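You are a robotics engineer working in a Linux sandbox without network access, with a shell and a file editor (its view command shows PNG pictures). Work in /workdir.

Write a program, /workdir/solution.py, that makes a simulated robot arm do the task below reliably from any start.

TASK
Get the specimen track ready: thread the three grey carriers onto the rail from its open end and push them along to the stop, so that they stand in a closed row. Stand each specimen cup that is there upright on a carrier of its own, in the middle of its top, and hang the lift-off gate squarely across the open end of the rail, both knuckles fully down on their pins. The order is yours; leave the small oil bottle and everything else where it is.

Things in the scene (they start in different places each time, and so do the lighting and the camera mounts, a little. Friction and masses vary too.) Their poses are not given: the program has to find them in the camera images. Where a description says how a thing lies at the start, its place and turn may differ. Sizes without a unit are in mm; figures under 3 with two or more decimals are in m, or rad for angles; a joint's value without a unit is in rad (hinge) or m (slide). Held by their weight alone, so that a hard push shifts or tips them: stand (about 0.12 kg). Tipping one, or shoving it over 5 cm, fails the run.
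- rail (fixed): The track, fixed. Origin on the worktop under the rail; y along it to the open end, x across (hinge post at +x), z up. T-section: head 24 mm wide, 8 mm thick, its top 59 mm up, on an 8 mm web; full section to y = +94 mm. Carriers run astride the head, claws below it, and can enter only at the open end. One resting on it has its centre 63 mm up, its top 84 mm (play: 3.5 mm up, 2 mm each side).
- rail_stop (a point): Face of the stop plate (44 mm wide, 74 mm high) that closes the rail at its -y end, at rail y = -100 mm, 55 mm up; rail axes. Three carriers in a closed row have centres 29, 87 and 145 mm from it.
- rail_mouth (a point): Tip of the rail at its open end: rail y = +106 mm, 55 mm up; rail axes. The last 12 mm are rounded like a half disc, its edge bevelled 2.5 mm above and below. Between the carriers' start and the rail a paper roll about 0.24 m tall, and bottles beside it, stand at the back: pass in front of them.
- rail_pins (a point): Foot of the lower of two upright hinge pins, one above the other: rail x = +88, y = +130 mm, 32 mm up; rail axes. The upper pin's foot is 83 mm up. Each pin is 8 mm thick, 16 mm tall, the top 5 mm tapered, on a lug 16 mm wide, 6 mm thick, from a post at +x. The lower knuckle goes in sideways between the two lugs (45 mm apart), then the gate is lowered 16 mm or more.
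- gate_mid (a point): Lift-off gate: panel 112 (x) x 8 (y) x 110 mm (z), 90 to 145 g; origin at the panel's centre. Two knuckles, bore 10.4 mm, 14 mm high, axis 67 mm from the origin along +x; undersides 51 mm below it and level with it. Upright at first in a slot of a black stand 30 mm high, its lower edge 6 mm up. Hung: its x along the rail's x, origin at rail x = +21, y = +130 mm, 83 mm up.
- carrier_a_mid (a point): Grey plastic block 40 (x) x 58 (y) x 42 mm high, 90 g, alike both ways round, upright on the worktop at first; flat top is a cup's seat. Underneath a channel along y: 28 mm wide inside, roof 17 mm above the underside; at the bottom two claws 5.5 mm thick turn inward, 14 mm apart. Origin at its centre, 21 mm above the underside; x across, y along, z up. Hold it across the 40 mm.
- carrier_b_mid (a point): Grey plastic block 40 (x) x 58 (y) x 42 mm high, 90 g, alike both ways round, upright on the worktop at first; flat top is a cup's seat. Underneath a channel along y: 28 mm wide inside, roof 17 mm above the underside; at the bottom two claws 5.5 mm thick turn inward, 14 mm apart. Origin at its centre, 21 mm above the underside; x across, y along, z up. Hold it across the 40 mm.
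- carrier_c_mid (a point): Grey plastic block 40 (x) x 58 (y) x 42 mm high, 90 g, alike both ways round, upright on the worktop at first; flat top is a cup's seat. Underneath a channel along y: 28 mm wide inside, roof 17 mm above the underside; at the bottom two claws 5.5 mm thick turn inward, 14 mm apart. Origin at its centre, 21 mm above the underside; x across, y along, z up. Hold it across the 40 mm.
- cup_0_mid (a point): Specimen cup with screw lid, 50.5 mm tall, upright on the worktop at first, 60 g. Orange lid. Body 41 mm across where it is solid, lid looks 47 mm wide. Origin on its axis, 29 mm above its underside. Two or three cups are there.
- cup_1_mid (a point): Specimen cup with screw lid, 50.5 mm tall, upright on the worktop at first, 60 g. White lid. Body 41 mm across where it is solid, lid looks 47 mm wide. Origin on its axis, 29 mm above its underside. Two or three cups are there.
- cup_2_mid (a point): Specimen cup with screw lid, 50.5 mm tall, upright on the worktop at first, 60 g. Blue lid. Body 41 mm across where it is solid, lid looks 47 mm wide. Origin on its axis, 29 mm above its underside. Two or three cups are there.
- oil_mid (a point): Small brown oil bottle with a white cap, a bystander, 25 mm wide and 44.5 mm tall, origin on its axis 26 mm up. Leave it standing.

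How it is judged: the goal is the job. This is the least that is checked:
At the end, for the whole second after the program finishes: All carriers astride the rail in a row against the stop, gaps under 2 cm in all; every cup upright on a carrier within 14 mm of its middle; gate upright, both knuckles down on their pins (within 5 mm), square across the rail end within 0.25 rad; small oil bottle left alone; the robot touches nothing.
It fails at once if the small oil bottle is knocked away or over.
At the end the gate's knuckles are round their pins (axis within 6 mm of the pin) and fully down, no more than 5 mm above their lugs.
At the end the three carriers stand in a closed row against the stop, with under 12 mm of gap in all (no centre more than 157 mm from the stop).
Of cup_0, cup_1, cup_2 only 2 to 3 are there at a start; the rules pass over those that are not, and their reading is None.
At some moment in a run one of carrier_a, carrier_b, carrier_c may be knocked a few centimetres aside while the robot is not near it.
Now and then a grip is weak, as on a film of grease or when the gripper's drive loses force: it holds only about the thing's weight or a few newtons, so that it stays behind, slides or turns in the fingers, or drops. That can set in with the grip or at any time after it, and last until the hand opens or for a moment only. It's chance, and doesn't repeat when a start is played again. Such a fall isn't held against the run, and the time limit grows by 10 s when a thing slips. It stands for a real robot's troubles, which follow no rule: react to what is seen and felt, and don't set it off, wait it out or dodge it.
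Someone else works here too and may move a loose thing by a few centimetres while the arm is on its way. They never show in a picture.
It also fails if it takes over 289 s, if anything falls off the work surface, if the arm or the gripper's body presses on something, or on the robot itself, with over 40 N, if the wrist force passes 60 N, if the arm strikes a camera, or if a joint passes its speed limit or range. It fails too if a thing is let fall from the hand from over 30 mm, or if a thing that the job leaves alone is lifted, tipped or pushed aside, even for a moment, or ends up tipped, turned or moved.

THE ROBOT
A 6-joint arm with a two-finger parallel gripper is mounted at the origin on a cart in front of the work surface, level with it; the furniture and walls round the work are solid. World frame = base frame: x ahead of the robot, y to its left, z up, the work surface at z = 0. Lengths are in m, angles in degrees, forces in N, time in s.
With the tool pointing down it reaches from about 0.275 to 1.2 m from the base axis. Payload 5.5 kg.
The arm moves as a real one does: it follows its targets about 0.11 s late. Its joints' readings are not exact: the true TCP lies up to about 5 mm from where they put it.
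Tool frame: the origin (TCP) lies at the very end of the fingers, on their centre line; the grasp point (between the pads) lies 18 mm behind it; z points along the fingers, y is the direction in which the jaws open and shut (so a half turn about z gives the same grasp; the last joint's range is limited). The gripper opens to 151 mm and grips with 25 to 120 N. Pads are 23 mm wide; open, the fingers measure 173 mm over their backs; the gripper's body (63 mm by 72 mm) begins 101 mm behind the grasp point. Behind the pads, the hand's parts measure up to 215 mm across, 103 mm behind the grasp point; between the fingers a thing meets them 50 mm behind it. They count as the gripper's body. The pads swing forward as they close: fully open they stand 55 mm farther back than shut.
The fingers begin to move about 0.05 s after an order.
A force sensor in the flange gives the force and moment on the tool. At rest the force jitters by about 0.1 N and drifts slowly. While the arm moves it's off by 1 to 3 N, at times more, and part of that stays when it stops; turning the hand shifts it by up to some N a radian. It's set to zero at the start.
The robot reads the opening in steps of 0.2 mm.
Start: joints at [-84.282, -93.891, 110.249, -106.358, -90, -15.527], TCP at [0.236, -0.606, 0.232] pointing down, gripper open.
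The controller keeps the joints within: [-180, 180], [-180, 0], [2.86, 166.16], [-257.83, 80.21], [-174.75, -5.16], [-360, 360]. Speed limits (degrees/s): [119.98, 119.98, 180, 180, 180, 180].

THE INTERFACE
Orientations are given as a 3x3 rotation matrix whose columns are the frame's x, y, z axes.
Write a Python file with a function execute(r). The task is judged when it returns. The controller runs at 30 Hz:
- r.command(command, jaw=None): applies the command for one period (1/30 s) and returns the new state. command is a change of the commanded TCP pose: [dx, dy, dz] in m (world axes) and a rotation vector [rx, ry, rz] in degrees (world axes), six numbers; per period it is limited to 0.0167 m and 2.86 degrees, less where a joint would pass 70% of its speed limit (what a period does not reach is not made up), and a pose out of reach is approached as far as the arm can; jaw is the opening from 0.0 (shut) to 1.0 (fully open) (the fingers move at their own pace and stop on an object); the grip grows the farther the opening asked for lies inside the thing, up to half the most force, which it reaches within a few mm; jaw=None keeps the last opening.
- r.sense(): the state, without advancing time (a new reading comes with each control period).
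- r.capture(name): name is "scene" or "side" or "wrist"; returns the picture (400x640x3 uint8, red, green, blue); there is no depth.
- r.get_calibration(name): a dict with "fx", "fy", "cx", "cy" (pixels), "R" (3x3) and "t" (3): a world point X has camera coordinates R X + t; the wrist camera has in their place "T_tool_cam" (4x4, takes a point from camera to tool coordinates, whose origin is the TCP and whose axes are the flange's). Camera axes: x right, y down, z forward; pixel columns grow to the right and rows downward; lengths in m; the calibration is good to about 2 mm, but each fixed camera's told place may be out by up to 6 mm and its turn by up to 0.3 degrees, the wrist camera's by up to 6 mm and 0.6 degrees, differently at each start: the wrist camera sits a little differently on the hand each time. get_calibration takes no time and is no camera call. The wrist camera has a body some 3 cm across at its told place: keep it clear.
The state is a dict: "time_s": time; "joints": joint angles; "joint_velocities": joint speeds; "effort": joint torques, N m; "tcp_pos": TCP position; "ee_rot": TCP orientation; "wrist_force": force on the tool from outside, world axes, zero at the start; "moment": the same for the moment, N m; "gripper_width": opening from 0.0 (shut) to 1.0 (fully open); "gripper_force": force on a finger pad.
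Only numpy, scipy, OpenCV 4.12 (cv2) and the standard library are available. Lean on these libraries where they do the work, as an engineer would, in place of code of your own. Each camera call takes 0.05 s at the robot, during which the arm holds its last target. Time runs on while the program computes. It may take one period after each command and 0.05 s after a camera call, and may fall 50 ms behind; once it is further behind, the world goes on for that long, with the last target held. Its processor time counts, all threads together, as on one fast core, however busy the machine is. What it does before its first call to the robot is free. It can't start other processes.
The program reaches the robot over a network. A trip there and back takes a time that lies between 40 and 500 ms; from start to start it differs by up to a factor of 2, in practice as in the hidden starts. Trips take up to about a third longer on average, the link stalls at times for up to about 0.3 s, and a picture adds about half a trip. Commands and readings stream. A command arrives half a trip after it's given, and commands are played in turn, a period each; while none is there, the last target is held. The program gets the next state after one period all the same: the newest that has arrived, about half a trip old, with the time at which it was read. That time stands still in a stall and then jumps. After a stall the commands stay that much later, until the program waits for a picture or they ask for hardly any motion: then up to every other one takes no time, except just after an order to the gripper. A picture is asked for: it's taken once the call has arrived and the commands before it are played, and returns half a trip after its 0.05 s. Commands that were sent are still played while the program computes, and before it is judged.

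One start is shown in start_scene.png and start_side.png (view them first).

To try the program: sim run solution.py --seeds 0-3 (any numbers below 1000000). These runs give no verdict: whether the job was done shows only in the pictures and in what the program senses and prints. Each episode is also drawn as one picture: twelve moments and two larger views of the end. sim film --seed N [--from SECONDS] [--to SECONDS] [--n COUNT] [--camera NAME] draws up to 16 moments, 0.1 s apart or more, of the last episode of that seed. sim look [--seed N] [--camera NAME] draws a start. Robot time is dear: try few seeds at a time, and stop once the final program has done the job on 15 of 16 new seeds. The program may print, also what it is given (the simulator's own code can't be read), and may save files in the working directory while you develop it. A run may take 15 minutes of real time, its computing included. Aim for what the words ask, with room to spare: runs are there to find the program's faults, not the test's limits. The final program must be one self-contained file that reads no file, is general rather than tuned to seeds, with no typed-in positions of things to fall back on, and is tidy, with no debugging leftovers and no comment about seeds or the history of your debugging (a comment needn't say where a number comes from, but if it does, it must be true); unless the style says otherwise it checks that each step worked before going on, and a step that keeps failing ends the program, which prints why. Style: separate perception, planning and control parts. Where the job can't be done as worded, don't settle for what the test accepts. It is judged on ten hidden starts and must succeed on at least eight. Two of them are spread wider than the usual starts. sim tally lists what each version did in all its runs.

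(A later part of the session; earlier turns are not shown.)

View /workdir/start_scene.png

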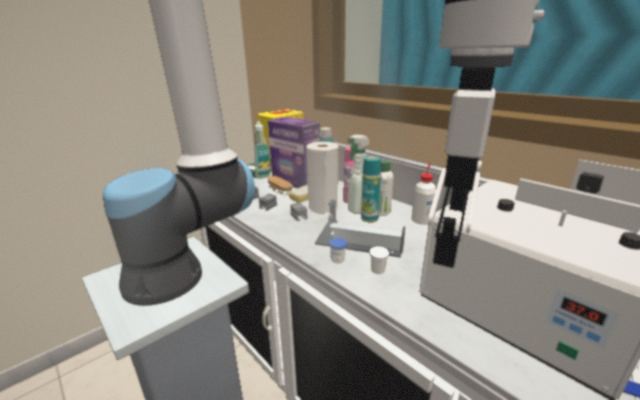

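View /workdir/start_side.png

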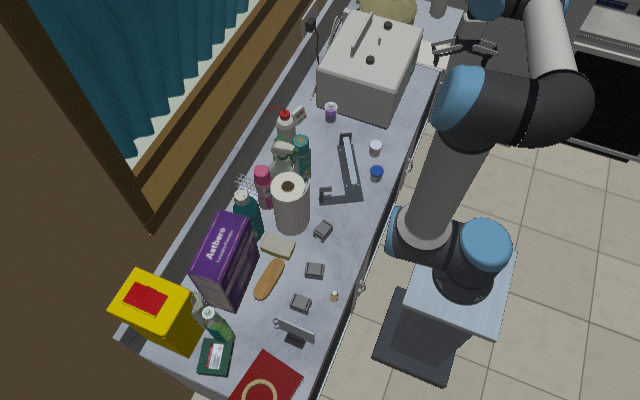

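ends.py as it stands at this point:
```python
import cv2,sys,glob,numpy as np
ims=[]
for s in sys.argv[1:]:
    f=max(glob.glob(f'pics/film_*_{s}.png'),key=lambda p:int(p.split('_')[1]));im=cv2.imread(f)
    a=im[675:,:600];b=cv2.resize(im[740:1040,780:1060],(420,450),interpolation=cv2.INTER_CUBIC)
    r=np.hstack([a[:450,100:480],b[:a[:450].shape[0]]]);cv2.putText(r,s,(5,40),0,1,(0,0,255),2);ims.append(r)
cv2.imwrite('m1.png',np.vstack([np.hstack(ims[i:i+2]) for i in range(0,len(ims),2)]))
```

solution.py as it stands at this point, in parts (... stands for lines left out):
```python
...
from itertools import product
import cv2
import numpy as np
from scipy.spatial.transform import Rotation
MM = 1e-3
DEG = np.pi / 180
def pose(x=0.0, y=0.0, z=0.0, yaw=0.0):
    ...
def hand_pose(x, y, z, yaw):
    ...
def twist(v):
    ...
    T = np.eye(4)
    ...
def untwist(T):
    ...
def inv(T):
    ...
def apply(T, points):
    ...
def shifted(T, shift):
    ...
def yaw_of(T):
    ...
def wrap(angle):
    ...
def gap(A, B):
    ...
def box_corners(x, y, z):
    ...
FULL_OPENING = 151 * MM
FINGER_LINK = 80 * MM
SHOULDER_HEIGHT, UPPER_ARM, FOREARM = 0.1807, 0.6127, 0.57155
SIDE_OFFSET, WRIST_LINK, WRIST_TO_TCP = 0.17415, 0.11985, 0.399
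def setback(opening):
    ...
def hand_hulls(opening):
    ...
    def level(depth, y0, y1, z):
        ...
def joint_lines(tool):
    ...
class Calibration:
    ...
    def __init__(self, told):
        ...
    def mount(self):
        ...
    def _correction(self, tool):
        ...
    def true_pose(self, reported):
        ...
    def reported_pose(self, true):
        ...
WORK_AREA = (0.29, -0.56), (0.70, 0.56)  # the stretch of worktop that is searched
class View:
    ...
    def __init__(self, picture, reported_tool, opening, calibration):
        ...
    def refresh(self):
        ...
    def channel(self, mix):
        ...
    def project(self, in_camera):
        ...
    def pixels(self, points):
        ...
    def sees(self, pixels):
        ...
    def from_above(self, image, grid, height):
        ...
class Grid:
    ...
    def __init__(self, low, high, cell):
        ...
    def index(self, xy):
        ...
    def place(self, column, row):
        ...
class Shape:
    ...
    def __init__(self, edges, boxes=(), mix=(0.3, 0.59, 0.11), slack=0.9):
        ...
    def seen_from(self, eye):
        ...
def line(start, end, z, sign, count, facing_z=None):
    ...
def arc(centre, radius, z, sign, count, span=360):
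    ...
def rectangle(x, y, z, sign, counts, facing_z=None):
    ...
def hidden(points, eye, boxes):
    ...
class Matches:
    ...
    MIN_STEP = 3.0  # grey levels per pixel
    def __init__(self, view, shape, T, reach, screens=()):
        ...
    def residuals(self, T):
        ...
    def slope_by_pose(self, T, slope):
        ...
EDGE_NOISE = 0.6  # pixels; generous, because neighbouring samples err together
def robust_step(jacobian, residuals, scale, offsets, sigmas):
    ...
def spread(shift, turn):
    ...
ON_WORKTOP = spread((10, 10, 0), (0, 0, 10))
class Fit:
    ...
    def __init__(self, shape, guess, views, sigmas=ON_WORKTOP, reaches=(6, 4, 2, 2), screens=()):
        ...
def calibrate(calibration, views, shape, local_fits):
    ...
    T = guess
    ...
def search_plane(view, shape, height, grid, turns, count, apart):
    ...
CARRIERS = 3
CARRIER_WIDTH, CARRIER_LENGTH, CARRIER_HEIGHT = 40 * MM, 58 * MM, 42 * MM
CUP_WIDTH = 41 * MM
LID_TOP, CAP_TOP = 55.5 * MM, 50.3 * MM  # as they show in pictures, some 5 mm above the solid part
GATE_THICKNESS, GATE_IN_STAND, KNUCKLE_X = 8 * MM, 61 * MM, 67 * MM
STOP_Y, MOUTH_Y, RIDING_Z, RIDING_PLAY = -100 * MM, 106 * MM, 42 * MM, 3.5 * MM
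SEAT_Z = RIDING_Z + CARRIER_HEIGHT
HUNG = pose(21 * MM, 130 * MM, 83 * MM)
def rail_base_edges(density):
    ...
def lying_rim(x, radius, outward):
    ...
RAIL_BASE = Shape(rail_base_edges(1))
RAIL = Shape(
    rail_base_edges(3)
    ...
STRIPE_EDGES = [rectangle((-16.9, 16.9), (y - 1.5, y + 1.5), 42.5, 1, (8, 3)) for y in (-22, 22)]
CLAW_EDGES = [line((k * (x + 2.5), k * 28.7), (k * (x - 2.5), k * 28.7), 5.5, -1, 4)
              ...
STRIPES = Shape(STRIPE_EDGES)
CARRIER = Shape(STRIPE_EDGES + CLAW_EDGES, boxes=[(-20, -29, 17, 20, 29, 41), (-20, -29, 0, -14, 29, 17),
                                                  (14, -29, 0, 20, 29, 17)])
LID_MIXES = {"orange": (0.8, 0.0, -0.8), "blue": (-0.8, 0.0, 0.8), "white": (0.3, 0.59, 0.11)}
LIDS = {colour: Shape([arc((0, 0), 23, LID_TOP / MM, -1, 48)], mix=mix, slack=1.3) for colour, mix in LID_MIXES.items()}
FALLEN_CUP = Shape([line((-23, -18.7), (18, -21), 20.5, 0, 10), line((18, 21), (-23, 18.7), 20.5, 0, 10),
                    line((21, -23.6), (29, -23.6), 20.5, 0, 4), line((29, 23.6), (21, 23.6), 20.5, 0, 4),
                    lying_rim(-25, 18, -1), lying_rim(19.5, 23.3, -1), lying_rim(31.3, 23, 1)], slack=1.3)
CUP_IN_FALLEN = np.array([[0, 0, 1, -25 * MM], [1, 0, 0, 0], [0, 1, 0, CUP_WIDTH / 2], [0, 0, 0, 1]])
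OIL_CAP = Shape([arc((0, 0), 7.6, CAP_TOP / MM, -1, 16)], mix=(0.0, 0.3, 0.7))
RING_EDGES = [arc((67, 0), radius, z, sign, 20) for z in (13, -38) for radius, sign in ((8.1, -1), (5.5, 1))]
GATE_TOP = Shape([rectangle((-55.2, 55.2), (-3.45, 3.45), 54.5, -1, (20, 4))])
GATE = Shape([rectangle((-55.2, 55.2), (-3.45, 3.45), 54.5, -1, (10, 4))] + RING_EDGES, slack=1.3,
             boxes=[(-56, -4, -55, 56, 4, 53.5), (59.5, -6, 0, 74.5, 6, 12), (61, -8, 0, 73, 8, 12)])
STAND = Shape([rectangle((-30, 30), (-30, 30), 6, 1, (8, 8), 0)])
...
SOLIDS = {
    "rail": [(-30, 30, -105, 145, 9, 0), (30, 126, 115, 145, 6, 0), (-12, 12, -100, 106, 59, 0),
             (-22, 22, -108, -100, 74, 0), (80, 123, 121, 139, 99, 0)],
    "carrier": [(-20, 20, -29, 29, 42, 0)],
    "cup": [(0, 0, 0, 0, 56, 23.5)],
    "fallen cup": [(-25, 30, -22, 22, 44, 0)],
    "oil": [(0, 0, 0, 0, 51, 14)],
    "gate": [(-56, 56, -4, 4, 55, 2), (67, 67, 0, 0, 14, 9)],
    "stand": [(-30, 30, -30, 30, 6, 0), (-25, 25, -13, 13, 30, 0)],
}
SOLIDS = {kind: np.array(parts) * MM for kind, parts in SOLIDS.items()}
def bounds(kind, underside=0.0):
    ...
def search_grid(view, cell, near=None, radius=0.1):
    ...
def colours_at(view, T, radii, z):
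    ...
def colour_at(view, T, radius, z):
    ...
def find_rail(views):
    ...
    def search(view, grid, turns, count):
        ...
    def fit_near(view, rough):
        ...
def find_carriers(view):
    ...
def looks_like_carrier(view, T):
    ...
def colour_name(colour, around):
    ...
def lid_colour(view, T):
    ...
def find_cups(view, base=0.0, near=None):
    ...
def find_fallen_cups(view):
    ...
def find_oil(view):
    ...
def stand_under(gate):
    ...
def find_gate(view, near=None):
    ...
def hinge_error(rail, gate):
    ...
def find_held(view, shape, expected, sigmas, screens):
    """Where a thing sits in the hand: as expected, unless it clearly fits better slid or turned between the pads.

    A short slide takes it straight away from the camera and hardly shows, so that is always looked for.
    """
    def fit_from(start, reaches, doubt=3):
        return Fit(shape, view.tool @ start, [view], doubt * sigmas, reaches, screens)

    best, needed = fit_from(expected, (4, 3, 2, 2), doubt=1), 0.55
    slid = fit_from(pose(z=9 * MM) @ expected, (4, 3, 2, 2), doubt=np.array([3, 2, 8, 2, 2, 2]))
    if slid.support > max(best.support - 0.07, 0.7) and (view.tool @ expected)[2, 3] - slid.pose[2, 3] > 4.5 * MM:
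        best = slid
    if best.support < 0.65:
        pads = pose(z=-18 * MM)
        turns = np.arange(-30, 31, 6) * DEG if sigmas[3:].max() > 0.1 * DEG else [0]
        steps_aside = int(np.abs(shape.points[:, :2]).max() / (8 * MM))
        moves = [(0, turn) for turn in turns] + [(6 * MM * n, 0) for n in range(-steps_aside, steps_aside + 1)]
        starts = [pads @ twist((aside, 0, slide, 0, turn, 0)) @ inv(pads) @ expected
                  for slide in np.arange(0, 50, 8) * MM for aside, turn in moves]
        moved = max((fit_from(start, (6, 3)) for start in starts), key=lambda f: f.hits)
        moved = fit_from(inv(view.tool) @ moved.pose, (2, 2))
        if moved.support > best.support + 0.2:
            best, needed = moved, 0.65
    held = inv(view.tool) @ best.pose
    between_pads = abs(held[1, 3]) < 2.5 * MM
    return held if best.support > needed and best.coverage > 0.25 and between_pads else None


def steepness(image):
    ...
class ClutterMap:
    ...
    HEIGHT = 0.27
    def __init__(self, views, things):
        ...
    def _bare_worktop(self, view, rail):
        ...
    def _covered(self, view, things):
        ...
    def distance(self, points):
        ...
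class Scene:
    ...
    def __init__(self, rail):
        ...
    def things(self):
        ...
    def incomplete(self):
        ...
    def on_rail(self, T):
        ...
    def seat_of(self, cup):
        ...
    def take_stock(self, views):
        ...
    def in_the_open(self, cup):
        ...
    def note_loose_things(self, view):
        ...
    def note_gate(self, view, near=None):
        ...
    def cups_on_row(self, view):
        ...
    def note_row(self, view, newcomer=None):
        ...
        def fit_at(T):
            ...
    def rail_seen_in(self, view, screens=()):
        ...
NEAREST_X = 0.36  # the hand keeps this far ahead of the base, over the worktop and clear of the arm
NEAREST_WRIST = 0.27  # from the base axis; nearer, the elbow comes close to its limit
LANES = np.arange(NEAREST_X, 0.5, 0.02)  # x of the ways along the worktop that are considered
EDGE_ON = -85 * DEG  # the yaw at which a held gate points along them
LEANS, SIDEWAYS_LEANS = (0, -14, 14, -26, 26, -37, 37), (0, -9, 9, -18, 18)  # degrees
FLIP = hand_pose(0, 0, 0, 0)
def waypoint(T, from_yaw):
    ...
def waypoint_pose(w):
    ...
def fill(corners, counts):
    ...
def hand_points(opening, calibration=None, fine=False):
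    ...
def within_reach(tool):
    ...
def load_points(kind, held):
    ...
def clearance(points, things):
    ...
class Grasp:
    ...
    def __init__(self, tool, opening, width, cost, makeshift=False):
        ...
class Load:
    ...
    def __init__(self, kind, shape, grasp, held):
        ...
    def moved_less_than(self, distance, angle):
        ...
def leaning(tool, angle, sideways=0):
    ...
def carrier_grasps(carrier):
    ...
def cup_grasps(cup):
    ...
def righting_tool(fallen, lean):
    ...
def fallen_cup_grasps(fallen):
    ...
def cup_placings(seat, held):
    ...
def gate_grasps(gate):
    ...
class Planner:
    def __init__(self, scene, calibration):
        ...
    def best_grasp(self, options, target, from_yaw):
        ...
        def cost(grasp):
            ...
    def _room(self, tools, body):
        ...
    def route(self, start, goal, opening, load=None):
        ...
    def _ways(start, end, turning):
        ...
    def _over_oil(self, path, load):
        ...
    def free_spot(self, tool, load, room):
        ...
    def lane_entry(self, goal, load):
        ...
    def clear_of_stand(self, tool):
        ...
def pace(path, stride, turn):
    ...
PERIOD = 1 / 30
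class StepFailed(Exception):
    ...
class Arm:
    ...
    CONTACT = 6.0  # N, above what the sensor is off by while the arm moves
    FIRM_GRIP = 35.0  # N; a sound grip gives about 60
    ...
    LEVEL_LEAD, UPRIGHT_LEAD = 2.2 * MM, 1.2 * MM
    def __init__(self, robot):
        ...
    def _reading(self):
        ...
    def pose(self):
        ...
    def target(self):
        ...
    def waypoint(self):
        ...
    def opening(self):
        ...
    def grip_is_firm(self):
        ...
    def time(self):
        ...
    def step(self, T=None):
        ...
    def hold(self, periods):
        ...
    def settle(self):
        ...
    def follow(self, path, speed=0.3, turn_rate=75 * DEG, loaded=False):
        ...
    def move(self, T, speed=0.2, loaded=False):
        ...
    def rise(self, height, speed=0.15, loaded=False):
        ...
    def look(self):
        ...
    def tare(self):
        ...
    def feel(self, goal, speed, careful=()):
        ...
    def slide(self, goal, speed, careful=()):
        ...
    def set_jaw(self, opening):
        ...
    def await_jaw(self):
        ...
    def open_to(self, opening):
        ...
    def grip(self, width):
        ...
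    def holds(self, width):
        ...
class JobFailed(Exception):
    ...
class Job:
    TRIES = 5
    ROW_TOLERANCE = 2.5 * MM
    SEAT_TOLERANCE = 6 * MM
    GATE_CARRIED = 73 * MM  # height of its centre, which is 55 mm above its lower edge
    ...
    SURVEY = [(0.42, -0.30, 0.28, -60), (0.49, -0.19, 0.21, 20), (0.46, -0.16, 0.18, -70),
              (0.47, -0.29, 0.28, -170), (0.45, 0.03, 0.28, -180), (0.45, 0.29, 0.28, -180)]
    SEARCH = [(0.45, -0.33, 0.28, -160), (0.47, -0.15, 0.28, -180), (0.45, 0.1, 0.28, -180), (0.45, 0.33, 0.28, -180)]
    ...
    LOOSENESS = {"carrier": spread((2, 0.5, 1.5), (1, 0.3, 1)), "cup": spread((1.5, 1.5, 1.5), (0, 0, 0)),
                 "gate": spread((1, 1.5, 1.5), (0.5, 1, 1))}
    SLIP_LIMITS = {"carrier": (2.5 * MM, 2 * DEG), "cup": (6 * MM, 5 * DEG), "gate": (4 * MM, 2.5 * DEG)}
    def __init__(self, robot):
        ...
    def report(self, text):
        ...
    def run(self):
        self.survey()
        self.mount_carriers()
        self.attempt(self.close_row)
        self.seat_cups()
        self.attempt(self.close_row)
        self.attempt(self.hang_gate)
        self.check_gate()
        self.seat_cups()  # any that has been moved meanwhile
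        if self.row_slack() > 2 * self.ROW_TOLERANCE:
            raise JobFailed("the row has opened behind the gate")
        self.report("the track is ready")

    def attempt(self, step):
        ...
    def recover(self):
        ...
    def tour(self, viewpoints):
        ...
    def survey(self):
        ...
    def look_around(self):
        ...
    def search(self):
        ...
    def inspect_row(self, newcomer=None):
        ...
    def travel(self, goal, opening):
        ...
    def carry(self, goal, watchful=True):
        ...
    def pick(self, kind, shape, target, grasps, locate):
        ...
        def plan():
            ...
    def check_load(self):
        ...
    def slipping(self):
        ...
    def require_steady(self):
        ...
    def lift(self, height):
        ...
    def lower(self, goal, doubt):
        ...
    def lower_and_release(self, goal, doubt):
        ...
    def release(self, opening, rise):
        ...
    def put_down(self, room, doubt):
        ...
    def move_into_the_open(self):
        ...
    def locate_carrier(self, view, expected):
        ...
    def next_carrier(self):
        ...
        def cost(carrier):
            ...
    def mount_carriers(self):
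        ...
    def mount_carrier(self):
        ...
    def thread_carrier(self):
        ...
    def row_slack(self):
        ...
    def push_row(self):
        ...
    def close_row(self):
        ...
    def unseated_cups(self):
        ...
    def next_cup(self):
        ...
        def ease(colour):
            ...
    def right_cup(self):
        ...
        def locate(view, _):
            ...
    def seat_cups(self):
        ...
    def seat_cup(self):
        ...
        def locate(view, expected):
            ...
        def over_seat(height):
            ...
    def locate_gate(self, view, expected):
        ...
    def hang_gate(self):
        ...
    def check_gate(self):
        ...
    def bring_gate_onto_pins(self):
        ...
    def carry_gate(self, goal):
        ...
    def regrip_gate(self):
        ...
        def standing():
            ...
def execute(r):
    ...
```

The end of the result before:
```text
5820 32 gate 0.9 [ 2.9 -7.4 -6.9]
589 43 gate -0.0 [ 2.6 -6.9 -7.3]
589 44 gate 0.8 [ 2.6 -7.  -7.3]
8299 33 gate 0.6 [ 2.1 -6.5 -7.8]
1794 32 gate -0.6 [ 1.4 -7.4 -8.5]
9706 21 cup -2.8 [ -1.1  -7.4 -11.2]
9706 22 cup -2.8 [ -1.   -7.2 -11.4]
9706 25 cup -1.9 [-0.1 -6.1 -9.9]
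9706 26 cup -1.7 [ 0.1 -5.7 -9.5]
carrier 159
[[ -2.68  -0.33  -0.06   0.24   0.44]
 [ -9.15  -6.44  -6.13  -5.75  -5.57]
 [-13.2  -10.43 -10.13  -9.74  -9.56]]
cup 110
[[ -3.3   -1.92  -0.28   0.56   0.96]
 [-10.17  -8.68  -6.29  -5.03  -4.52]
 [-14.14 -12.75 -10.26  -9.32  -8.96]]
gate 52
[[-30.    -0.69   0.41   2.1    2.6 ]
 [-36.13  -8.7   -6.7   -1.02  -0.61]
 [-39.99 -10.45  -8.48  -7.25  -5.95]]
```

```bash
cd /workdir && python3 - <<'E'
s=open('dev.py').read()
s=s.replace('''        self.mount_carriers()
        self.attempt(self.close_row)
        self.seat_cups()
        self.attempt(self.close_row)
''','').replace("        self.seat_cups()  # any","        return\n        self.seat_cups()  # any")
for n,a,b in (('a',8,''),('b',8,1),('c',12,1)):
    open(f'dev_{n}.py','w').write(s.replace('SLID=[]',f'SLID=[{a}]').replace('BLIND=[]',f'BLIND=[{b}]'))
E
sim run dev_a.py --seeds 174 | grep -v "^ *route"; sim run dev_b.py --seeds 175| grep -v "^ *route"; sim run dev_c.py --seeds 171| grep -v "^ *route"
```

```text
seed 174: ran (67.98 s, 3.69 s of it while the program computed)
  peaks (forces smoothed over 0.04 s; joint_speed as a share of its limit): {'wrist_N': 14.86, 'joint_speed': 0.42}; upsets: ['carrier_a was moved 31 mm at 18.8 s']
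  printed:
    log 826 [array([-0.15, -0.76,  0.55]), array([0.24, 0.71, 1.42])]
      12.6 s  found 3 carriers and the cups: blue, orange, white
         held v7 [ 0.1  0.3  0.4 -0.1  0.2 -0. ] 0.96 0.64 in tool [-2.4 -0.2  3. ]
         SLID
         held v8 [ 0.1  0.3 -7.4 -0.2  0.2  0. ] 0.93 0.64 in tool [-2.4 -0.3  2.8]
      34.6 s  the gate slips, with 60 N on the pads
         touch 34.7-41.5 [-1.   0.5  7.7] left 10.6
         held v9 [ 0.2  0.5 -6.2 -0.1  0.3 -0.2] 0.94 0.62 in tool [-2.2 -0.4  1.6]
         held v10 [-0.1 -0.1  1.  -0.1  0.  -0.2] 0.93 0.64 in tool [-2.3 -0.4  2.4]
         held v11 [ 0.1 -0.2  0.5 -0.2  0.   0.1] 0.94 0.64 in tool [-2.2 -0.2  2. ]
         rail [-0.26 -0.18  0.23  0.01]
         touch 52.3-57.8 [-1.2  0.   6.1] left 3.5
         held v12 [-0.2  0.   0.3 -0.   0.1 -0. ] 0.79 0.66 in tool [-2.4 -0.4  2.1]
         rail [-0.12 -0.17  0.04  0.01]
      66.7 s  the knuckles are 1.0 mm off their seats, the gate 0.5 deg askew
seed 174 drawn, picture: /workdir/pics/film_129_174.png
1 run
seed 175: ran (84.43 s, 3.42 s of it while the program computed)
  peaks (forces smoothed over 0.04 s; joint_speed as a share of its limit): {'wrist_N': 14.34, 'joint_speed': 0.44}; upsets: ['carrier_a was moved 21 mm at 10.7 s']
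  printed:
    log 9815 [array([-0.16, -0.8 ,  0.53]), array([0.22, 0.7 , 1.39])]
      12.8 s  found 3 carriers and the cups: blue, white
         held v7 [ 0.3  0.5  1.7 -0.1  0.3 -0. ] 0.9 0.71 in tool [-2.1 -0.2  1.7]
         SLID
         held v8 [ 0.1  0.5 -6.3 -0.1  0.5  0.1] 0.91 0.7 in tool [-2.2 -0.2  1.7]
         rail [-0.18 -0.17 -0.06  0.04]
         touch 36.3-39.9 [-1.2  0.4  6.2] left 12.4
         held v9 [-0.1  0.3 -6.8 -0.2  0.4  0.1] 0.76 0.69 in tool [-2.5 -0.1  2.2]
         touch 42.3-45.2 [ 0.  -0.3  0. ] left 0.3
      45.2 s  the knuckles did not go onto the pins
         touch 49.5-57.5 [-1.9  0.1  8.4] left 10.4
         held v10 [ 0.   0.6 -6.7  0.1  0.4 -0. ] 0.93 0.7 in tool [-2.3 -0.3  2.1]
         held v11 [-0.  -0.2  1.5  0.2  0.2 -0.1] 0.9 0.72 in tool [-2.3 -0.3  2. ]
         held v12 [ 0.   0.   0.1 -0.1 -0.   0.1] 0.87 0.72 in tool [-2.2 -0.3  1.9]
         rail [-0.2  -0.25 -0.09  0.03]
         touch 68.5-74.2 [-1.3 -0.5  6.1] left 3.8
         held v13 [-0.2 -0.1 -0.3 -0.1  0.   0.1] 0.76 0.72 in tool [-2.5 -0.2  2.3]
         rail [-0.08 -0.16  0.15  0.02]
      83.1 s  the knuckles are 1.0 mm off their seats, the gate 0.3 deg askew
seed 175 drawn, picture: /workdir/pics/film_130_175.png
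1 run
seed 171: ran (115.89 s, 3.73 s of it while the program computed)
  peaks (forces smoothed over 0.04 s; joint_speed as a share of its limit): {'wrist_N': 26.54, 'joint_speed': 0.42}
  printed:
    log 8742 [array([-0.14, -0.79,  0.52]), array([0.21, 0.68, 1.39])]
      13.1 s  found 3 carriers and the cups: blue, orange, white
         touch 25.1-30.8 [-1.4 -0.2  6.7] left 5.2
      32.0 s  hang_gate: the gate slips, with 65 N on the pads
         held v8 [0.2 0.2 0.5 0.  0.2 0. ] 0.97 0.64 in tool [-2.2  0.   2.9]
         SLID
         held v9 [ 0.4  0.2 -9.3 -0.   0.4  0.1] 0.93 0.66 in tool [-2.  -0.   0.7]
         rail [-0.21 -0.23  0.03  0.03]
         touch 49.0-51.1 [-5.  -2.2  2.6] left 11.0
      51.1 s  the knuckles did not go onto the pins
         touch 51.1-51.2 [-0.3  0.7  6.8] left 27.4
         touch 53.5-61.4 [-1.9 -0.   7.2] left 10.3
         held v10 [ 0.5  0.2 -8.4 -0.1  0.4  0.1] 0.92 0.66 in tool [-1.9  0.  -0.2]
         held v11 [-0.2 -0.7  1.3 -0.2  0.1  0.2] 0.89 0.67 in tool [-2.4  0.2  2.1]
         held v12 [ 0.1  0.   0.9  0.   0.1 -0. ] 0.88 0.67 in tool [-2.3  0.2  1.2]
      69.2 s  the gate slips, with 28 N on the pads
         held v13 [-0.9 -0.3  2.4 -0.1 -0.5  0.1] 0.77 0.66 in tool [-3.3  0.5 -0.3]
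         held v14 [ 0.9 -0.5  0.9  0.   0.   0.2] 0.91 0.64 in tool [-1.2  0.2  2.3]
         held v15 [ 0.1  0.1  0.9  0.1  0.1 -0. ] 0.93 0.64 in tool [-1.1  0.1  1.4]
         rail [-0.18 -0.18  0.24  0.  ]
         touch 98.9-105.5 [-0.9 -0.1  6.1] left 3.8
         held v16 [-0.2 -0.   0.5 -0.   0.1 -0. ] 0.78 0.62 in tool [-1.4  0.2  1.8]
         rail [-0.05 -0.19  0.11  0.  ]
     114.5 s  the knuckles are 1.1 mm off their seats, the gate 0.0 deg askew
seed 171 drawn, picture: /workdir/pics/film_131_171.png
1 run
```

```bash
cd /workdir && python3 - <<'E'
exec(open('lib.py').read())
log,V,S=loadrun(8742);print([round(v.t,1) for v in V])
for r in S[(S[:,0]>61)&(S[:,0]<100)][::18]: print(r.round(1))
E
```

```text
[2.9, 4.8, 6.9, 9.2, 11.3, 13.1, 19.1, 32.8, 38.9, 48.5, 61.9, 63.9, 67.2, 84.0, 89.6, 92.9, 106.0, 110.3, 114.5]
[  61.   459.9 -135.2   68.4   -3.    -2.3   -1.3    5.8   59.6  460.  -135.3   67.4]
[  61.6  460.4 -135.5   67.1   -2.5   -2.4    1.1    5.8   59.8  460.  -135.3   67.1]
[  62.5  460.1 -135.3   67.    -3.    -2.6    0.5   13.9    0.   460.1 -135.2   65.9]
[  63.1  460.1 -135.2   64.8   -3.3   -2.2   -0.    13.9    0.   460.2 -135.2   64.8]
[  63.9  460.5 -135.5   65.2   -3.6   -2.7    4.8    5.8   60.7  460.2 -135.2   64.8]
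[  64.5  460.5 -135.5   65.2   -3.4   -2.6    4.9    5.8   60.7  460.2 -135.2   64.8]
[  65.1  460.5 -135.5   65.2   -3.5   -2.6    4.7    5.8   60.7  460.2 -135.2   64.8]
[  65.8  460.5 -135.5   65.2   -3.6   -2.7    4.8    5.8   60.7  460.2 -135.2   64.8]
[  66.3  459.9 -135.    69.7   -4.2   -2.    -2.4    5.8   59.6  460.1 -135.2   95.5]
[  67.   459.8 -134.7  110.4   -3.1   -2.7   -1.9    5.8   59.6  459.8 -134.6  110.5]
[  67.8  459.7 -134.6  110.4   -3.1   -2.8   -1.7    7.1   28.   459.8 -134.6  110.5]
[  68.4  459.7 -134.6  110.4   -3.2   -2.5   -1.7    7.1   27.7  459.8 -134.6  110.5]
[  69.   459.7 -134.6  110.4   -3.2   -2.6   -1.5    7.1   27.7  459.8 -134.6  110.5]
[  69.6  459.7 -134.6  109.4   -3.3   -2.8   -1.8    7.1   27.7  459.8 -134.6  108.6]
[  70.2  459.7 -134.6  107.    -3.1   -2.8   -1.1    7.1   27.7  459.8 -134.6  106.1]
[  70.7  459.7 -134.6  104.8   -3.2   -2.9   -1.2    7.1   27.7  459.8 -134.6  103.7]
[  71.4  459.7 -134.6  102.8   -3.2   -2.6   -1.1    7.1   27.7  459.8 -134.6  101.9]
[  72.   459.7 -134.6  100.4   -3.4   -2.5   -1.3    7.1   27.7  459.8 -134.6   99.4]
[  72.5  459.7 -134.6   98.1   -3.1   -2.6   -1.1    7.1   27.7  459.8 -134.6   97. ]
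[  73.2  459.7 -134.6   96.3   -3.2   -3.    -1.1    7.1   27.7  459.8 -134.6   95.4]
[  73.8  459.7 -134.6   94.3   -3.5   -2.7   -1.1    7.1   27.7  459.8 -134.6   93.3]
[  74.4  459.7 -134.6   91.7   -3.6   -2.4   -1.2    7.1   27.7  459.8 -134.6   90.8]
[  75.   459.7 -134.6   89.2   -3.5   -2.8   -1.4    7.1   27.7  459.8 -134.6   88.2]
[  75.6  459.7 -134.6   86.7   -3.4   -2.7   -1.1    7.1   27.7  459.8 -134.6   85.7]
[  76.2  459.7 -134.6   84.4   -3.4   -2.5   -1.2    7.1   27.7  459.8 -134.6   83.4]
[  76.8  459.7 -134.6   81.9   -3.1   -2.6   -1.5    7.1   27.7  459.8 -134.6   80.9]
[  77.4  459.7 -134.6   79.4   -3.1   -2.7   -1.1    7.1   27.7  459.8 -134.6   78.5]
[  78.   459.7 -134.6   77.    -3.5   -2.6   -1.4    7.1   27.7  459.8 -134.6   76.1]
[  78.6  459.7 -134.6   74.4   -3.4   -2.2   -0.8    7.1   27.7  459.8 -134.6   73.4]
[  79.2  459.7 -134.6   72.    -2.8   -2.7   -0.9    7.1   27.7  459.8 -134.6   71.1]
[  79.8  459.7 -134.6   69.7   -3.2   -2.7   -1.2    7.1   27.7  459.8 -134.6   68.8]
[  80.4  459.7 -134.6   67.2   -3.4   -2.6   -1.2    7.1   27.7  459.8 -134.6   66.3]
[  81.   459.8 -134.6   64.9   -3.9   -2.2    2.4    7.1   27.9  459.8 -134.6   64. ]
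[  81.6  459.9 -134.7   63.    -3.6   -2.2    2.3    7.1   27.6  459.8 -134.6   62.1]
[  82.2  459.9 -134.7   61.1   -3.6   -1.8    2.6    7.1   27.7  459.8 -134.6   60.1]
[  82.8  459.9 -134.7   59.2   -3.5   -1.7    2.7    7.1   27.7  459.8 -134.6   58.1]
[  83.4  459.9 -134.7   57.1   -3.7   -2.1    2.8    7.1   27.7  459.8 -134.6   56.8]
[  84.2  459.9 -134.7   57.    -3.3   -1.6    2.9    7.1   27.6  459.8 -134.6   56.8]
[  84.9  459.9 -134.7   57.    -3.5   -1.8    3.     7.1   27.6  459.8 -134.6   56.8]
[  85.5  459.9 -134.7   57.    -3.5   -2.     2.7    7.1   27.6  459.8 -134.6   56.8]
[  86.1  459.9 -134.7   57.    -3.3   -1.9    2.9    7.1   27.6  459.8 -134.6   56.8]
[  86.6  459.7 -134.7   57.5   -3.1   -2.4   -0.2   13.9    0.   459.6 -134.8   58.3]
[  87.2  459.5 -135.    59.5   -3.1   -2.2   -0.4   13.9    0.   459.4 -135.1   60.5]
[  87.9  459.2 -135.3   61.8   -3.2   -2.5   -0.3   13.9    0.   459.1 -135.4   62.7]
[  88.5  458.9 -135.6   64.1   -3.1   -2.3   -0.5   13.9    0.   458.9 -135.7   64.6]
[  89.1  459.2 -136.    65.    -3.5   -2.5    5.5    5.8   60.8  458.9 -135.7   64.6]
[  89.9  459.2 -136.    65.    -3.5   -2.6    5.1    5.8   60.6  458.9 -135.7   64.6]
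[  90.5  459.2 -136.    65.    -3.7   -2.6    5.1    5.8   60.6  458.9 -135.7   64.6]
[  91.1  459.2 -136.    65.    -3.3   -2.5    5.     5.8   60.6  458.9 -135.7   64.6]
[  91.7  459.2 -136.    65.    -3.5   -2.5    4.9    5.8   60.6  458.9 -135.7   65.7]
[  92.3  458.8 -135.6   95.    -3.4   -2.1   -0.3    5.8   59.5  458.7 -135.3  110.6]
[  93.2  458.6 -135.1  110.6   -3.1   -2.1   -1.3    5.8   59.5  458.7 -135.2  110.7]
[  93.8  458.6 -135.1  110.6   -3.1   -2.2   -1.4    5.8   59.5  458.7 -135.2  110.7]
[  94.4  458.6 -135.1  110.6   -3.2   -2.3   -1.5    5.8   59.5  458.7 -135.2  110.7]
[  95.   458.6 -135.1  110.6   -3.    -2.2   -1.5    5.8   59.5  458.8 -135.3  110.7]
[  95.6  458.9 -135.9  110.4   -3.2   -2.5   -1.5    5.8   59.5  462.6 -134.1  110.5]
[  96.2  473.9 -128.1  110.5   -3.    -2.4   -1.6    5.8   59.5  475.4 -127.5  110.5]
[  96.8  478.2 -125.9  110.4   -3.4   -2.7   -1.6    5.8   59.5  479.9 -125.1  110.5]
[  97.4  482.3 -123.7  110.4   -3.8   -2.6   -1.1    5.8   59.5  484.1 -123.   110.5]
[  98.   486.4 -121.6  110.4   -3.5   -2.5   -1.4    5.8   59.5  488.3 -120.8  110.5]
[  98.6  490.6 -119.5  110.4   -3.    -2.8   -1.1    5.8   59.5  492.4 -118.6  110.5]
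[  99.2  492.9 -118.3  110.4   -3.5   -2.7   -1.1    5.8   59.5  492.9 -118.4  109.3]
[  99.8  492.8 -118.3  107.5   -3.2   -2.7   -0.9    5.8   59.5  492.9 -118.4  106.5]
```

```bash
cd /workdir && rm -f dev_a.py dev_b.py dev_c.py; awk 'length>120' solution.py; md5sum solution.py; sim run solution.py --seeds 176-181
```

```text
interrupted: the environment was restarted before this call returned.
```

Call bash:
```json
{"restart": true}
```

```bash
cd /workdir; md5sum solution.py; python3 -c "import ast;ast.parse(open('solution.py').read());print('parses')"; awk 'length>120' solution.py; grep -n -i "seed\|debug\|INJECT\|pickle\|open(" solution.py; grep -c "slid = fit_from" solution.py; pgrep -af "sim run"; ls -lt --time-style=full-iso pics | head -8; timeout 30 sim tally | tail -25
```

```text
ee9634296280d59256953908d9f51b18  solution.py
parses
801:    def in_the_open(self, cup):
812:        cups = {colour: T for colour, T in find_cups(view) if self.in_the_open(T)}
1606:    def move_into_the_open(self):
1654:            return self.move_into_the_open()
1754:        self.move_into_the_open()
1
total 115540
-rw-r--r-- 1 agent agent 796845 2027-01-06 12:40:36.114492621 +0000 film_131_171.png
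-rw-r--r-- 1 agent agent 804960 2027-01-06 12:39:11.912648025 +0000 film_130_175.png
-rw-r--r-- 1 agent agent 790020 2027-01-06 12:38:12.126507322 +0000 film_129_174.png
-rw-r--r-- 1 agent agent 810279 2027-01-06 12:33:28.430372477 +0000 film_128_175.png
-rw-r--r-- 1 agent agent 802227 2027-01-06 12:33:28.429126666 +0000 film_128_174.png
-rw-r--r-- 1 agent agent 652339 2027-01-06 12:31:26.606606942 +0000 part_9_174.png
-rw-r--r-- 1 agent agent 595681 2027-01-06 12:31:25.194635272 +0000 part_8_175.png
versions 1-23: 92 runs
version 24, solution.py: 12 runs, on seeds 140-151; peak wrist force 44 N, highest fall 1 mm, largest shift of a thing to be left alone 0 mm
version 25, dev2.py: 1 runs, on seeds 151; peak wrist force 12 N, highest fall 0 mm, largest shift of a thing to be left alone 0 mm
version 26, solution.py: 1 runs, on seeds 151; peak wrist force 14 N, highest fall 0 mm, largest shift of a thing to be left alone 0 mm
version 27, dev2.py: 1 runs, on seeds 151; peak wrist force 14 N, highest fall 0 mm, largest shift of a thing to be left alone 0 mm
version 28, solution.py: 7 runs, on seeds 151,160-165; peak wrist force 34 N, highest fall 8 mm, largest shift of a thing to be left alone 0 mm
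version 29, dev2.py: 5 runs, on seeds 106,160,163,165,205; peak wrist force 4 N, highest fall 0 mm, largest shift of a thing to be left alone 0 mm
version 30, dev.py: 3 runs, on seeds 163,174-175; peak wrist force 17 N, highest fall 0 mm, largest shift of a thing to be left alone 0 mm
version 31, solution.py: 6 runs, on seeds 170-175; peak wrist force 61 N, highest fall 0 mm, largest shift of a thing to be left alone 0 mm
version 32, dev_a.py: 1 runs, on seeds 174; peak wrist force 15 N, highest fall 0 mm, largest shift of a thing to be left alone 0 mm
version 33, dev_b.py: 1 runs, on seeds 175; peak wrist force 14 N, highest fall 0 mm, largest shift of a thing to be left alone 0 mm
version 34, dev_c.py: 1 runs, on seeds 171; peak wrist force 26 N, highest fall 0 mm, largest shift of a thing to be left alone 0 mm
version 35, solution.py as it stands: 4 runs, on seeds 176-179; peak wrist force 4 N, highest fall 0 mm, largest shift of a thing to be left alone 0 mm
```

```bash
cd /workdir; timeout 270 sim run solution.py --seeds 176-179 2>&1 | tee f1.txt
```

```text
seed 176: ran (154.8 s, 5.34 s of it while the program computed)
  peaks (forces smoothed over 0.04 s; joint_speed as a share of its limit): {'wrist_N': 14.44, 'joint_speed': 0.48}; upsets: ['carrier_b knocked at 23.7 s']
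  printed:
      12.8 s  found 3 carriers and the cups: orange, white
      35.7 s  carrier 1 is on the rail, gaps 0.2 mm
      46.1 s  mount_carrier: the carrier has left the hand
      65.4 s  carrier 2 is on the rail, gaps 0.6 mm
      85.7 s  carrier 3 is on the rail, gaps 0.1 mm
     103.4 s  the orange cup stands 0.1 mm from its carrier's middle
     117.8 s  the white cup stands 0.4 mm from its carrier's middle
     153.5 s  the knuckles are 1.0 mm off their seats, the gate 0.2 deg askew
     153.5 s  the track is ready
seed 177: ran (168.27 s, 5.01 s of it while the program computed)
  peaks (forces smoothed over 0.04 s; joint_speed as a share of its limit): {'wrist_N': 14.56, 'joint_speed': 0.53}; upsets: ['carrier_b knocked at 34.5 s']
  printed:
      12.9 s  found 3 carriers and the cups: blue, orange, white
      33.9 s  carrier 1 is on the rail, gaps 0.5 mm
      53.5 s  carrier 2 is on the rail, gaps 0.5 mm
      71.9 s  carrier 3 is on the rail, gaps 0.6 mm
      90.2 s  the blue cup stands 2.9 mm from its carrier's middle
     100.1 s  seat_cup: the cup slips, with 3 N on the pads
     117.0 s  the orange cup stands 0.5 mm from its carrier's middle
     131.9 s  the white cup stands 0.8 mm from its carrier's middle
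     166.9 s  the knuckles are 1.1 mm off their seats, the gate 0.1 deg askew
     166.9 s  the track is ready
seed 178: ran (155.25 s, 4.84 s of it while the program computed)
  peaks (forces smoothed over 0.04 s; joint_speed as a share of its limit): {'wrist_N': 14.66, 'joint_speed': 0.6}
  printed:
      12.8 s  found 3 carriers and the cups: blue, orange, white
      34.5 s  carrier 1 is on the rail, gaps 0.1 mm
      53.5 s  carrier 2 is on the rail, gaps 0.3 mm
      73.0 s  carrier 3 is on the rail, gaps 0.3 mm
      88.9 s  the blue cup stands 1.8 mm from its carrier's middle
     103.8 s  the orange cup stands 0.7 mm from its carrier's middle
     117.9 s  the white cup stands 0.8 mm from its carrier's middle
     153.9 s  the knuckles are 1.1 mm off their seats, the gate 0.1 deg askew
     153.9 s  the track is ready
seed 179: ran (183.56 s, 5.99 s of it while the program computed)
  peaks (forces smoothed over 0.04 s; joint_speed as a share of its limit): {'wrist_N': 15.65, 'joint_speed': 0.6}
  printed:
      12.7 s  found 3 carriers and the cups: blue, orange, white
      34.2 s  carrier 1 is on the rail, gaps 0.2 mm
      53.1 s  carrier 2 is on the rail, gaps 0.4 mm
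      72.4 s  carrier 3 is on the rail, gaps 0.3 mm
      86.9 s  the blue cup stands 1.1 mm from its carrier's middle
      97.4 s  seat_cup: the cup slips, with 2 N on the pads
     116.8 s  the orange cup stands 2.3 mm from its carrier's middle
     125.8 s  seat_cup: the cup slips, with 65 N on the pads
     147.5 s  the white cup stands 1.3 mm from its carrier's middle
     182.2 s  the knuckles are 1.1 mm off their seats, the gate 0.1 deg askew
     182.2 s  the track is ready
seed 176 drawn, picture: /workdir/pics/film_139_176.png
seed 177 drawn, picture: /workdir/pics/film_139_177.png
seed 178 drawn, picture: /workdir/pics/film_139_178.png
seed 179 drawn, picture: /workdir/pics/film_139_179.png
4 run
```

```bash
cd /workdir && for s in 180-183 184-187 188-191; do timeout 185 sim run solution.py --seeds $s > f_$s.txt 2>&1; done; cat f_18*.txt | grep -v "found 3\|printed:\|drawn\|carrier [12] is"; timeout 20 sim tally | tail -1; timeout 20 python3 ends.py $(seq 176 191); md5sum solution.py
```

View /workdir/m1.png

```text
seed 180: ran (176.51 s, 5.74 s of it while the program computed)
  peaks (forces smoothed over 0.04 s; joint_speed as a share of its limit): {'wrist_N': 14.02, 'joint_speed': 0.62}; upsets: ['carrier_c knocked at 34.0 s']
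      42.7 s  mount_carrier: the carrier has left the hand
      54.2 s  mount_carrier: the carrier slips, with 5 N on the pads
      92.6 s  carrier 3 is on the rail, gaps 0.5 mm
     110.9 s  the blue cup stands 1.8 mm from its carrier's middle
     125.4 s  the orange cup stands 0.9 mm from its carrier's middle
     140.4 s  the white cup stands 1.2 mm from its carrier's middle
     175.2 s  the knuckles are 1.1 mm off their seats, the gate 0.0 deg askew
     175.2 s  the track is ready
seed 181: ran (146.47 s, 5.24 s of it while the program computed)
  peaks (forces smoothed over 0.04 s; joint_speed as a share of its limit): {'wrist_N': 15.08, 'joint_speed': 0.62}; upsets: ['carrier_c knocked at 46.6 s']
      65.8 s  put a carrier down in the open
      81.9 s  carrier 3 is on the rail, gaps 0.5 mm
      96.8 s  the blue cup stands 1.8 mm from its carrier's middle
     110.9 s  the orange cup stands 0.6 mm from its carrier's middle
     145.1 s  the knuckles are 1.0 mm off their seats, the gate 0.0 deg askew
     145.1 s  the track is ready
seed 182: ran (149.53 s, 4.91 s of it while the program computed)
  peaks (forces smoothed over 0.04 s; joint_speed as a share of its limit): {'wrist_N': 13.94, 'joint_speed': 0.48}
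      68.3 s  carrier 3 is on the rail, gaps 0.5 mm
      85.5 s  the blue cup stands 0.9 mm from its carrier's middle
      99.7 s  the orange cup stands 0.9 mm from its carrier's middle
     114.5 s  the white cup stands 1.0 mm from its carrier's middle
     148.2 s  the knuckles are 1.0 mm off their seats, the gate 0.1 deg askew
     148.2 s  the track is ready
seed 183: ran (158.61 s, 5.35 s of it while the program computed)
  peaks (forces smoothed over 0.04 s; joint_speed as a share of its limit): {'wrist_N': 14.8, 'joint_speed': 0.53}; upsets: ['carrier_a was moved 30 mm at 17.3 s', 'carrier_a knocked at 54.9 s']
      73.0 s  carrier 3 is on the rail, gaps 0.4 mm
      88.0 s  the blue cup stands 1.3 mm from its carrier's middle
     103.7 s  the orange cup stands 0.5 mm from its carrier's middle
     122.3 s  the white cup stands 1.3 mm from its carrier's middle
     157.2 s  the knuckles are 1.5 mm off their seats, the gate 0.1 deg askew
     157.2 s  the track is ready
4 run
seed 184: ran (152.83 s, 4.99 s of it while the program computed)
  peaks (forces smoothed over 0.04 s; joint_speed as a share of its limit): {'wrist_N': 14.24, 'joint_speed': 0.61}; upsets: ['carrier_b knocked at 12.0 s']
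      66.4 s  put a carrier down in the open
      83.3 s  carrier 3 is on the rail, gaps 0.1 mm
      98.4 s  the blue cup stands 2.5 mm from its carrier's middle
     116.2 s  the white cup stands 1.5 mm from its carrier's middle
     151.5 s  the knuckles are 1.0 mm off their seats, the gate 0.2 deg askew
     151.5 s  the track is ready
seed 185: ran (167.68 s, 6.09 s of it while the program computed)
  peaks (forces smoothed over 0.04 s; joint_speed as a share of its limit): {'wrist_N': 14.86, 'joint_speed': 0.62}; upsets: ['carrier_c knocked at 10.5 s']
      25.3 s  mount_carrier: the carrier slips, with 19 N on the pads
      76.3 s  mount_carrier: the carrier slips, with 5 N on the pads
      96.4 s  carrier 3 is on the rail, gaps 0.1 mm
     113.0 s  the blue cup stands 0.9 mm from its carrier's middle
     128.8 s  the orange cup stands 0.7 mm from its carrier's middle
     166.3 s  the knuckles are 1.0 mm off their seats, the gate 0.3 deg askew
     166.3 s  the track is ready
seed 186: ran (150.7 s, 4.89 s of it while the program computed)
  peaks (forces smoothed over 0.04 s; joint_speed as a share of its limit): {'wrist_N': 14.97, 'joint_speed': 0.46}; upsets: ['carrier_a was moved 32 mm at 17.9 s']
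      78.8 s  carrier 3 is on the rail, gaps 0.4 mm
      95.5 s  the blue cup stands 2.1 mm from its carrier's middle
     111.4 s  the white cup stands 1.2 mm from its carrier's middle
     149.3 s  the knuckles are 1.1 mm off their seats, the gate 0.3 deg askew
     149.3 s  the track is ready
seed 187: ran (164.27 s, 6.04 s of it while the program computed)
  peaks (forces smoothed over 0.04 s; joint_speed as a share of its limit): {'wrist_N': 14.62, 'joint_speed': 0.58}; upsets: ['carrier_a knocked at 22.9 s']
      36.0 s  mount_carrier: the carrier is not where it was
      46.3 s  mount_carrier: the carrier slips, with 3 N on the pads
      83.2 s  carrier 3 is on the rail, gaps 0.4 mm
      97.8 s  the blue cup stands 2.3 mm from its carrier's middle
     112.6 s  the orange cup stands 2.0 mm from its carrier's middle
     127.8 s  the white cup stands 2.0 mm from its carrier's middle
     162.9 s  the knuckles are 1.0 mm off their seats, the gate 0.6 deg askew
     162.9 s  the track is ready
4 run
seed 188: ran (192.79 s, 5.57 s of it while the program computed)
  peaks (forces smoothed over 0.04 s; joint_speed as a share of its limit): {'wrist_N': 13.57, 'joint_speed': 0.62}
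      25.1 s  mount_carrier: the carrier slips, with 3 N on the pads
      37.3 s  mount_carrier: the carrier slips, with 32 N on the pads
      78.9 s  mount_carrier: the carrier slips, with 8 N on the pads
     119.3 s  carrier 3 is on the rail, gaps 0.4 mm
     135.2 s  the blue cup stands 0.6 mm from its carrier's middle
     153.8 s  the white cup stands 0.5 mm from its carrier's middle
     191.4 s  the knuckles are 1.1 mm off their seats, the gate 0.4 deg askew
     191.4 s  the track is ready
seed 189: ran (140.04 s, 4.76 s of it while the program computed)
  peaks (forces smoothed over 0.04 s; joint_speed as a share of its limit): {'wrist_N': 13.23, 'joint_speed': 0.58}; upsets: ['carrier_c knocked at 54.7 s']
      73.5 s  carrier 3 is on the rail, gaps 0.0 mm
      90.6 s  the blue cup stands 2.0 mm from its carrier's middle
     104.7 s  the orange cup stands 0.5 mm from its carrier's middle
     138.7 s  the knuckles are 1.1 mm off their seats, the gate 0.3 deg askew
     138.7 s  the track is ready
seed 190: ran (171.67 s, 5.76 s of it while the program computed)
  peaks (forces smoothed over 0.04 s; joint_speed as a share of its limit): {'wrist_N': 14.8, 'joint_speed': 0.57}; upsets: ['carrier_c knocked at 49.6 s']
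      56.8 s  mount_carrier: the carrier is not where it was
      77.4 s  carrier 3 is on the rail, gaps 0.6 mm
      88.0 s  seat_cup: the cup slips, with 2 N on the pads
     105.5 s  the blue cup stands 0.6 mm from its carrier's middle
     123.4 s  the orange cup stands 0.6 mm from its carrier's middle
     135.4 s  the gate slips, with 12 N on the pads
     170.3 s  the knuckles are 1.1 mm off their seats, the gate 0.0 deg askew
     170.3 s  the track is ready
seed 191: ran (154.75 s, 4.85 s of it while the program computed)
  peaks (forces smoothed over 0.04 s; joint_speed as a share of its limit): {'wrist_N': 14.4, 'joint_speed': 0.61}; upsets: ['carrier_a knocked at 34.4 s']
      69.8 s  carrier 3 is on the rail, gaps 0.4 mm
      85.3 s  the blue cup stands 2.3 mm from its carrier's middle
     100.8 s  the orange cup stands 0.9 mm from its carrier's middle
     118.2 s  the white cup stands 1.8 mm from its carrier's middle
     153.4 s  the knuckles are 1.2 mm off their seats, the gate 0.0 deg askew
     153.4 s  the track is ready
4 run
version 35, solution.py as it stands: 20 runs, on seeds 176-191; peak wrist force 16 N, highest fall 14 mm, largest shift of a thing to be left alone 1 mm
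ee9634296280d59256953908d9f51b18  solution.py
```

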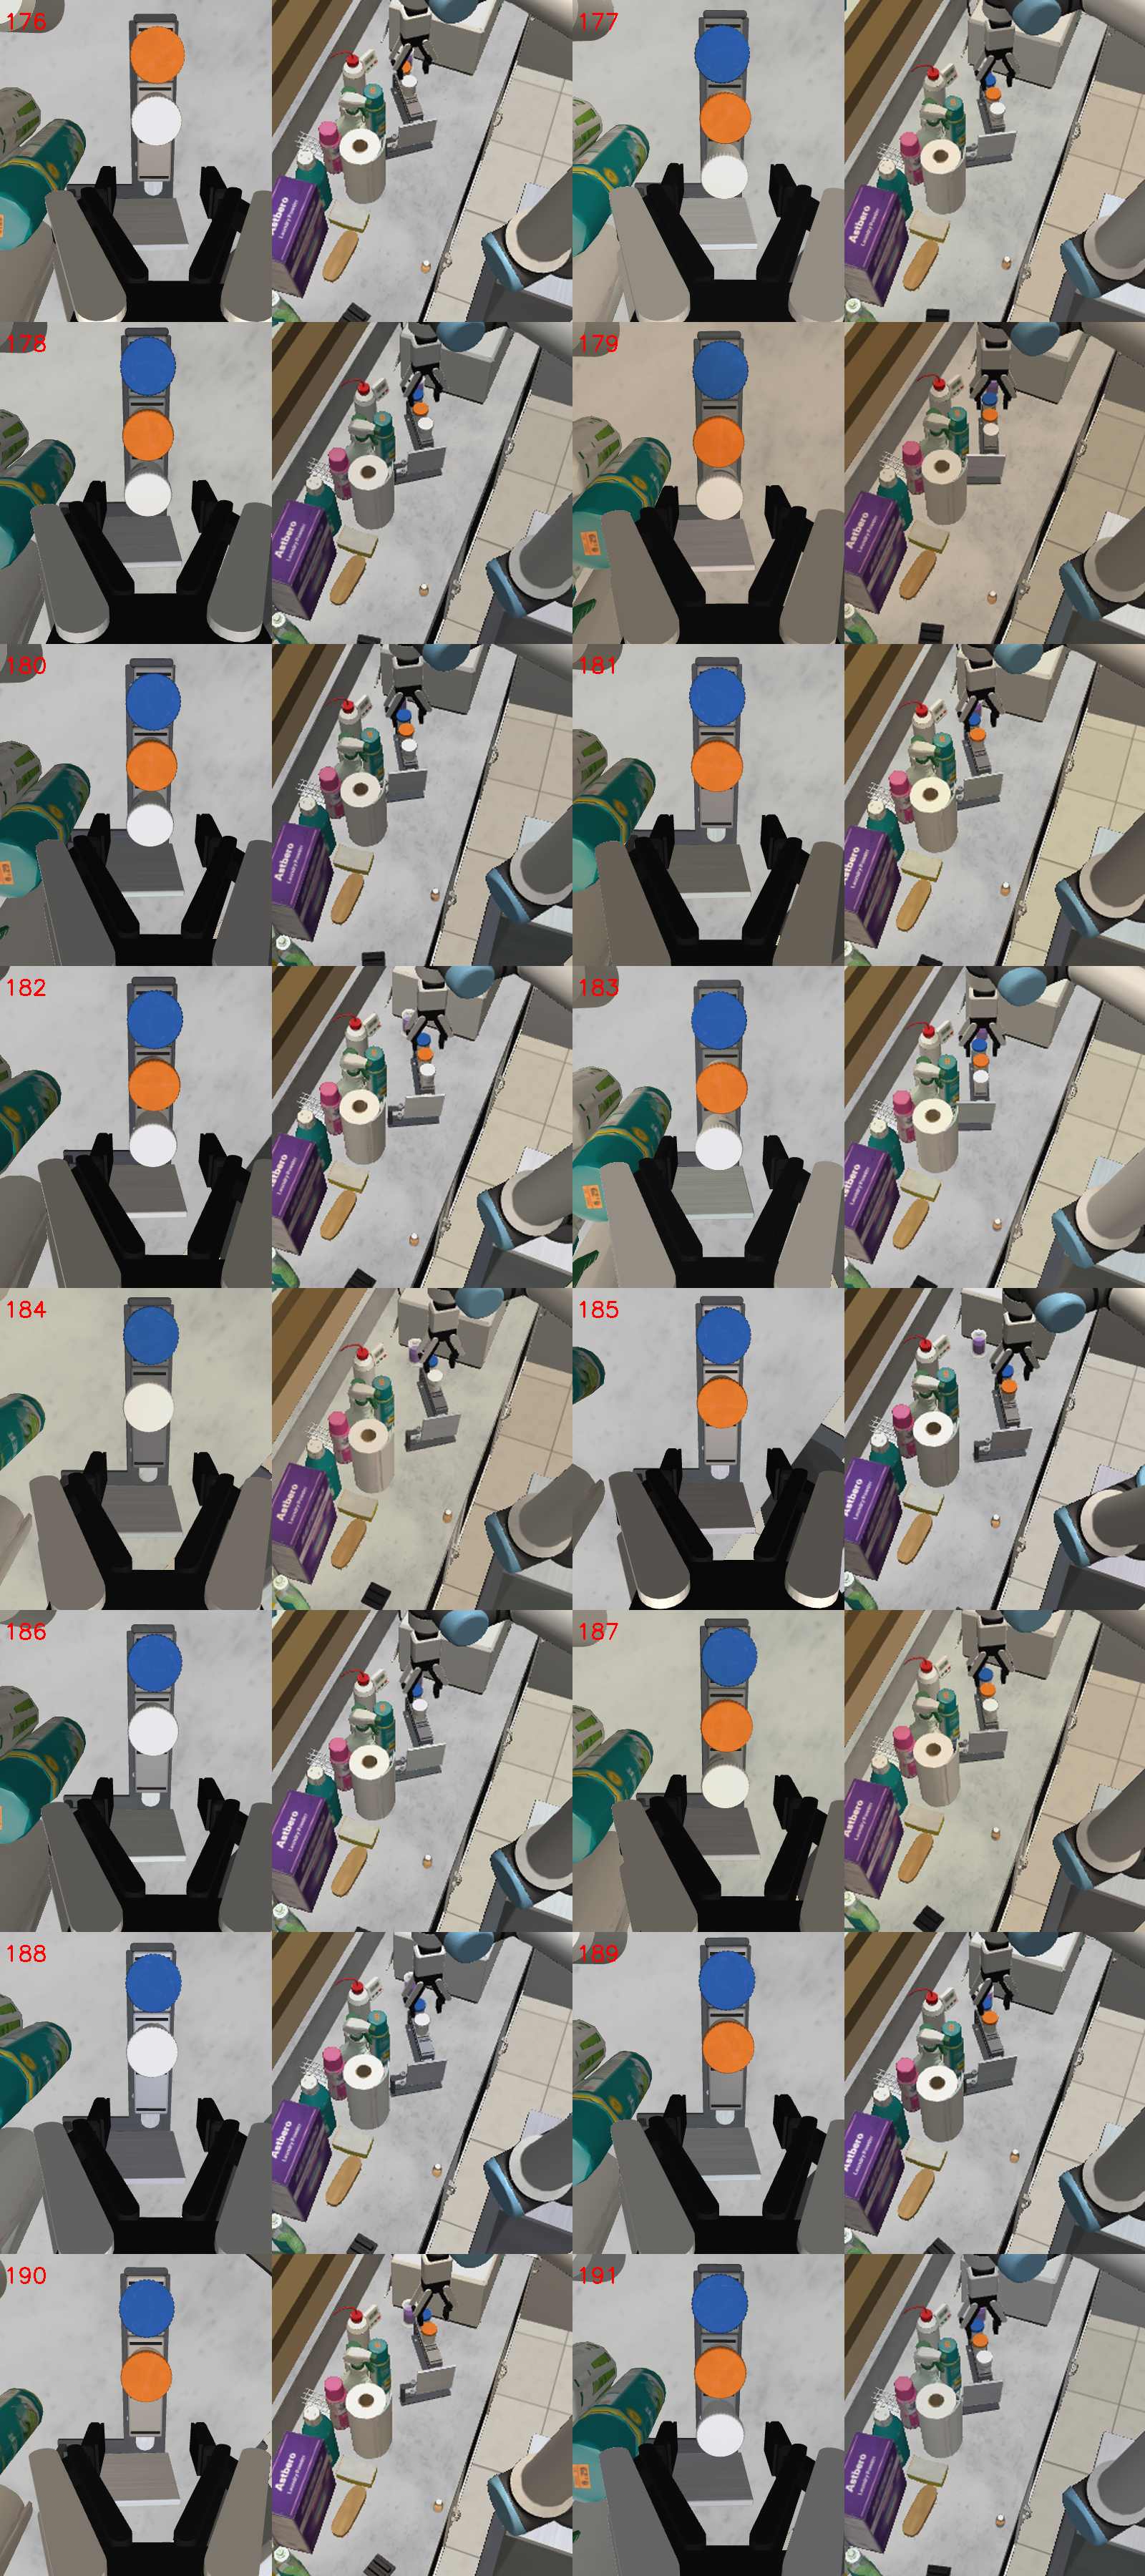

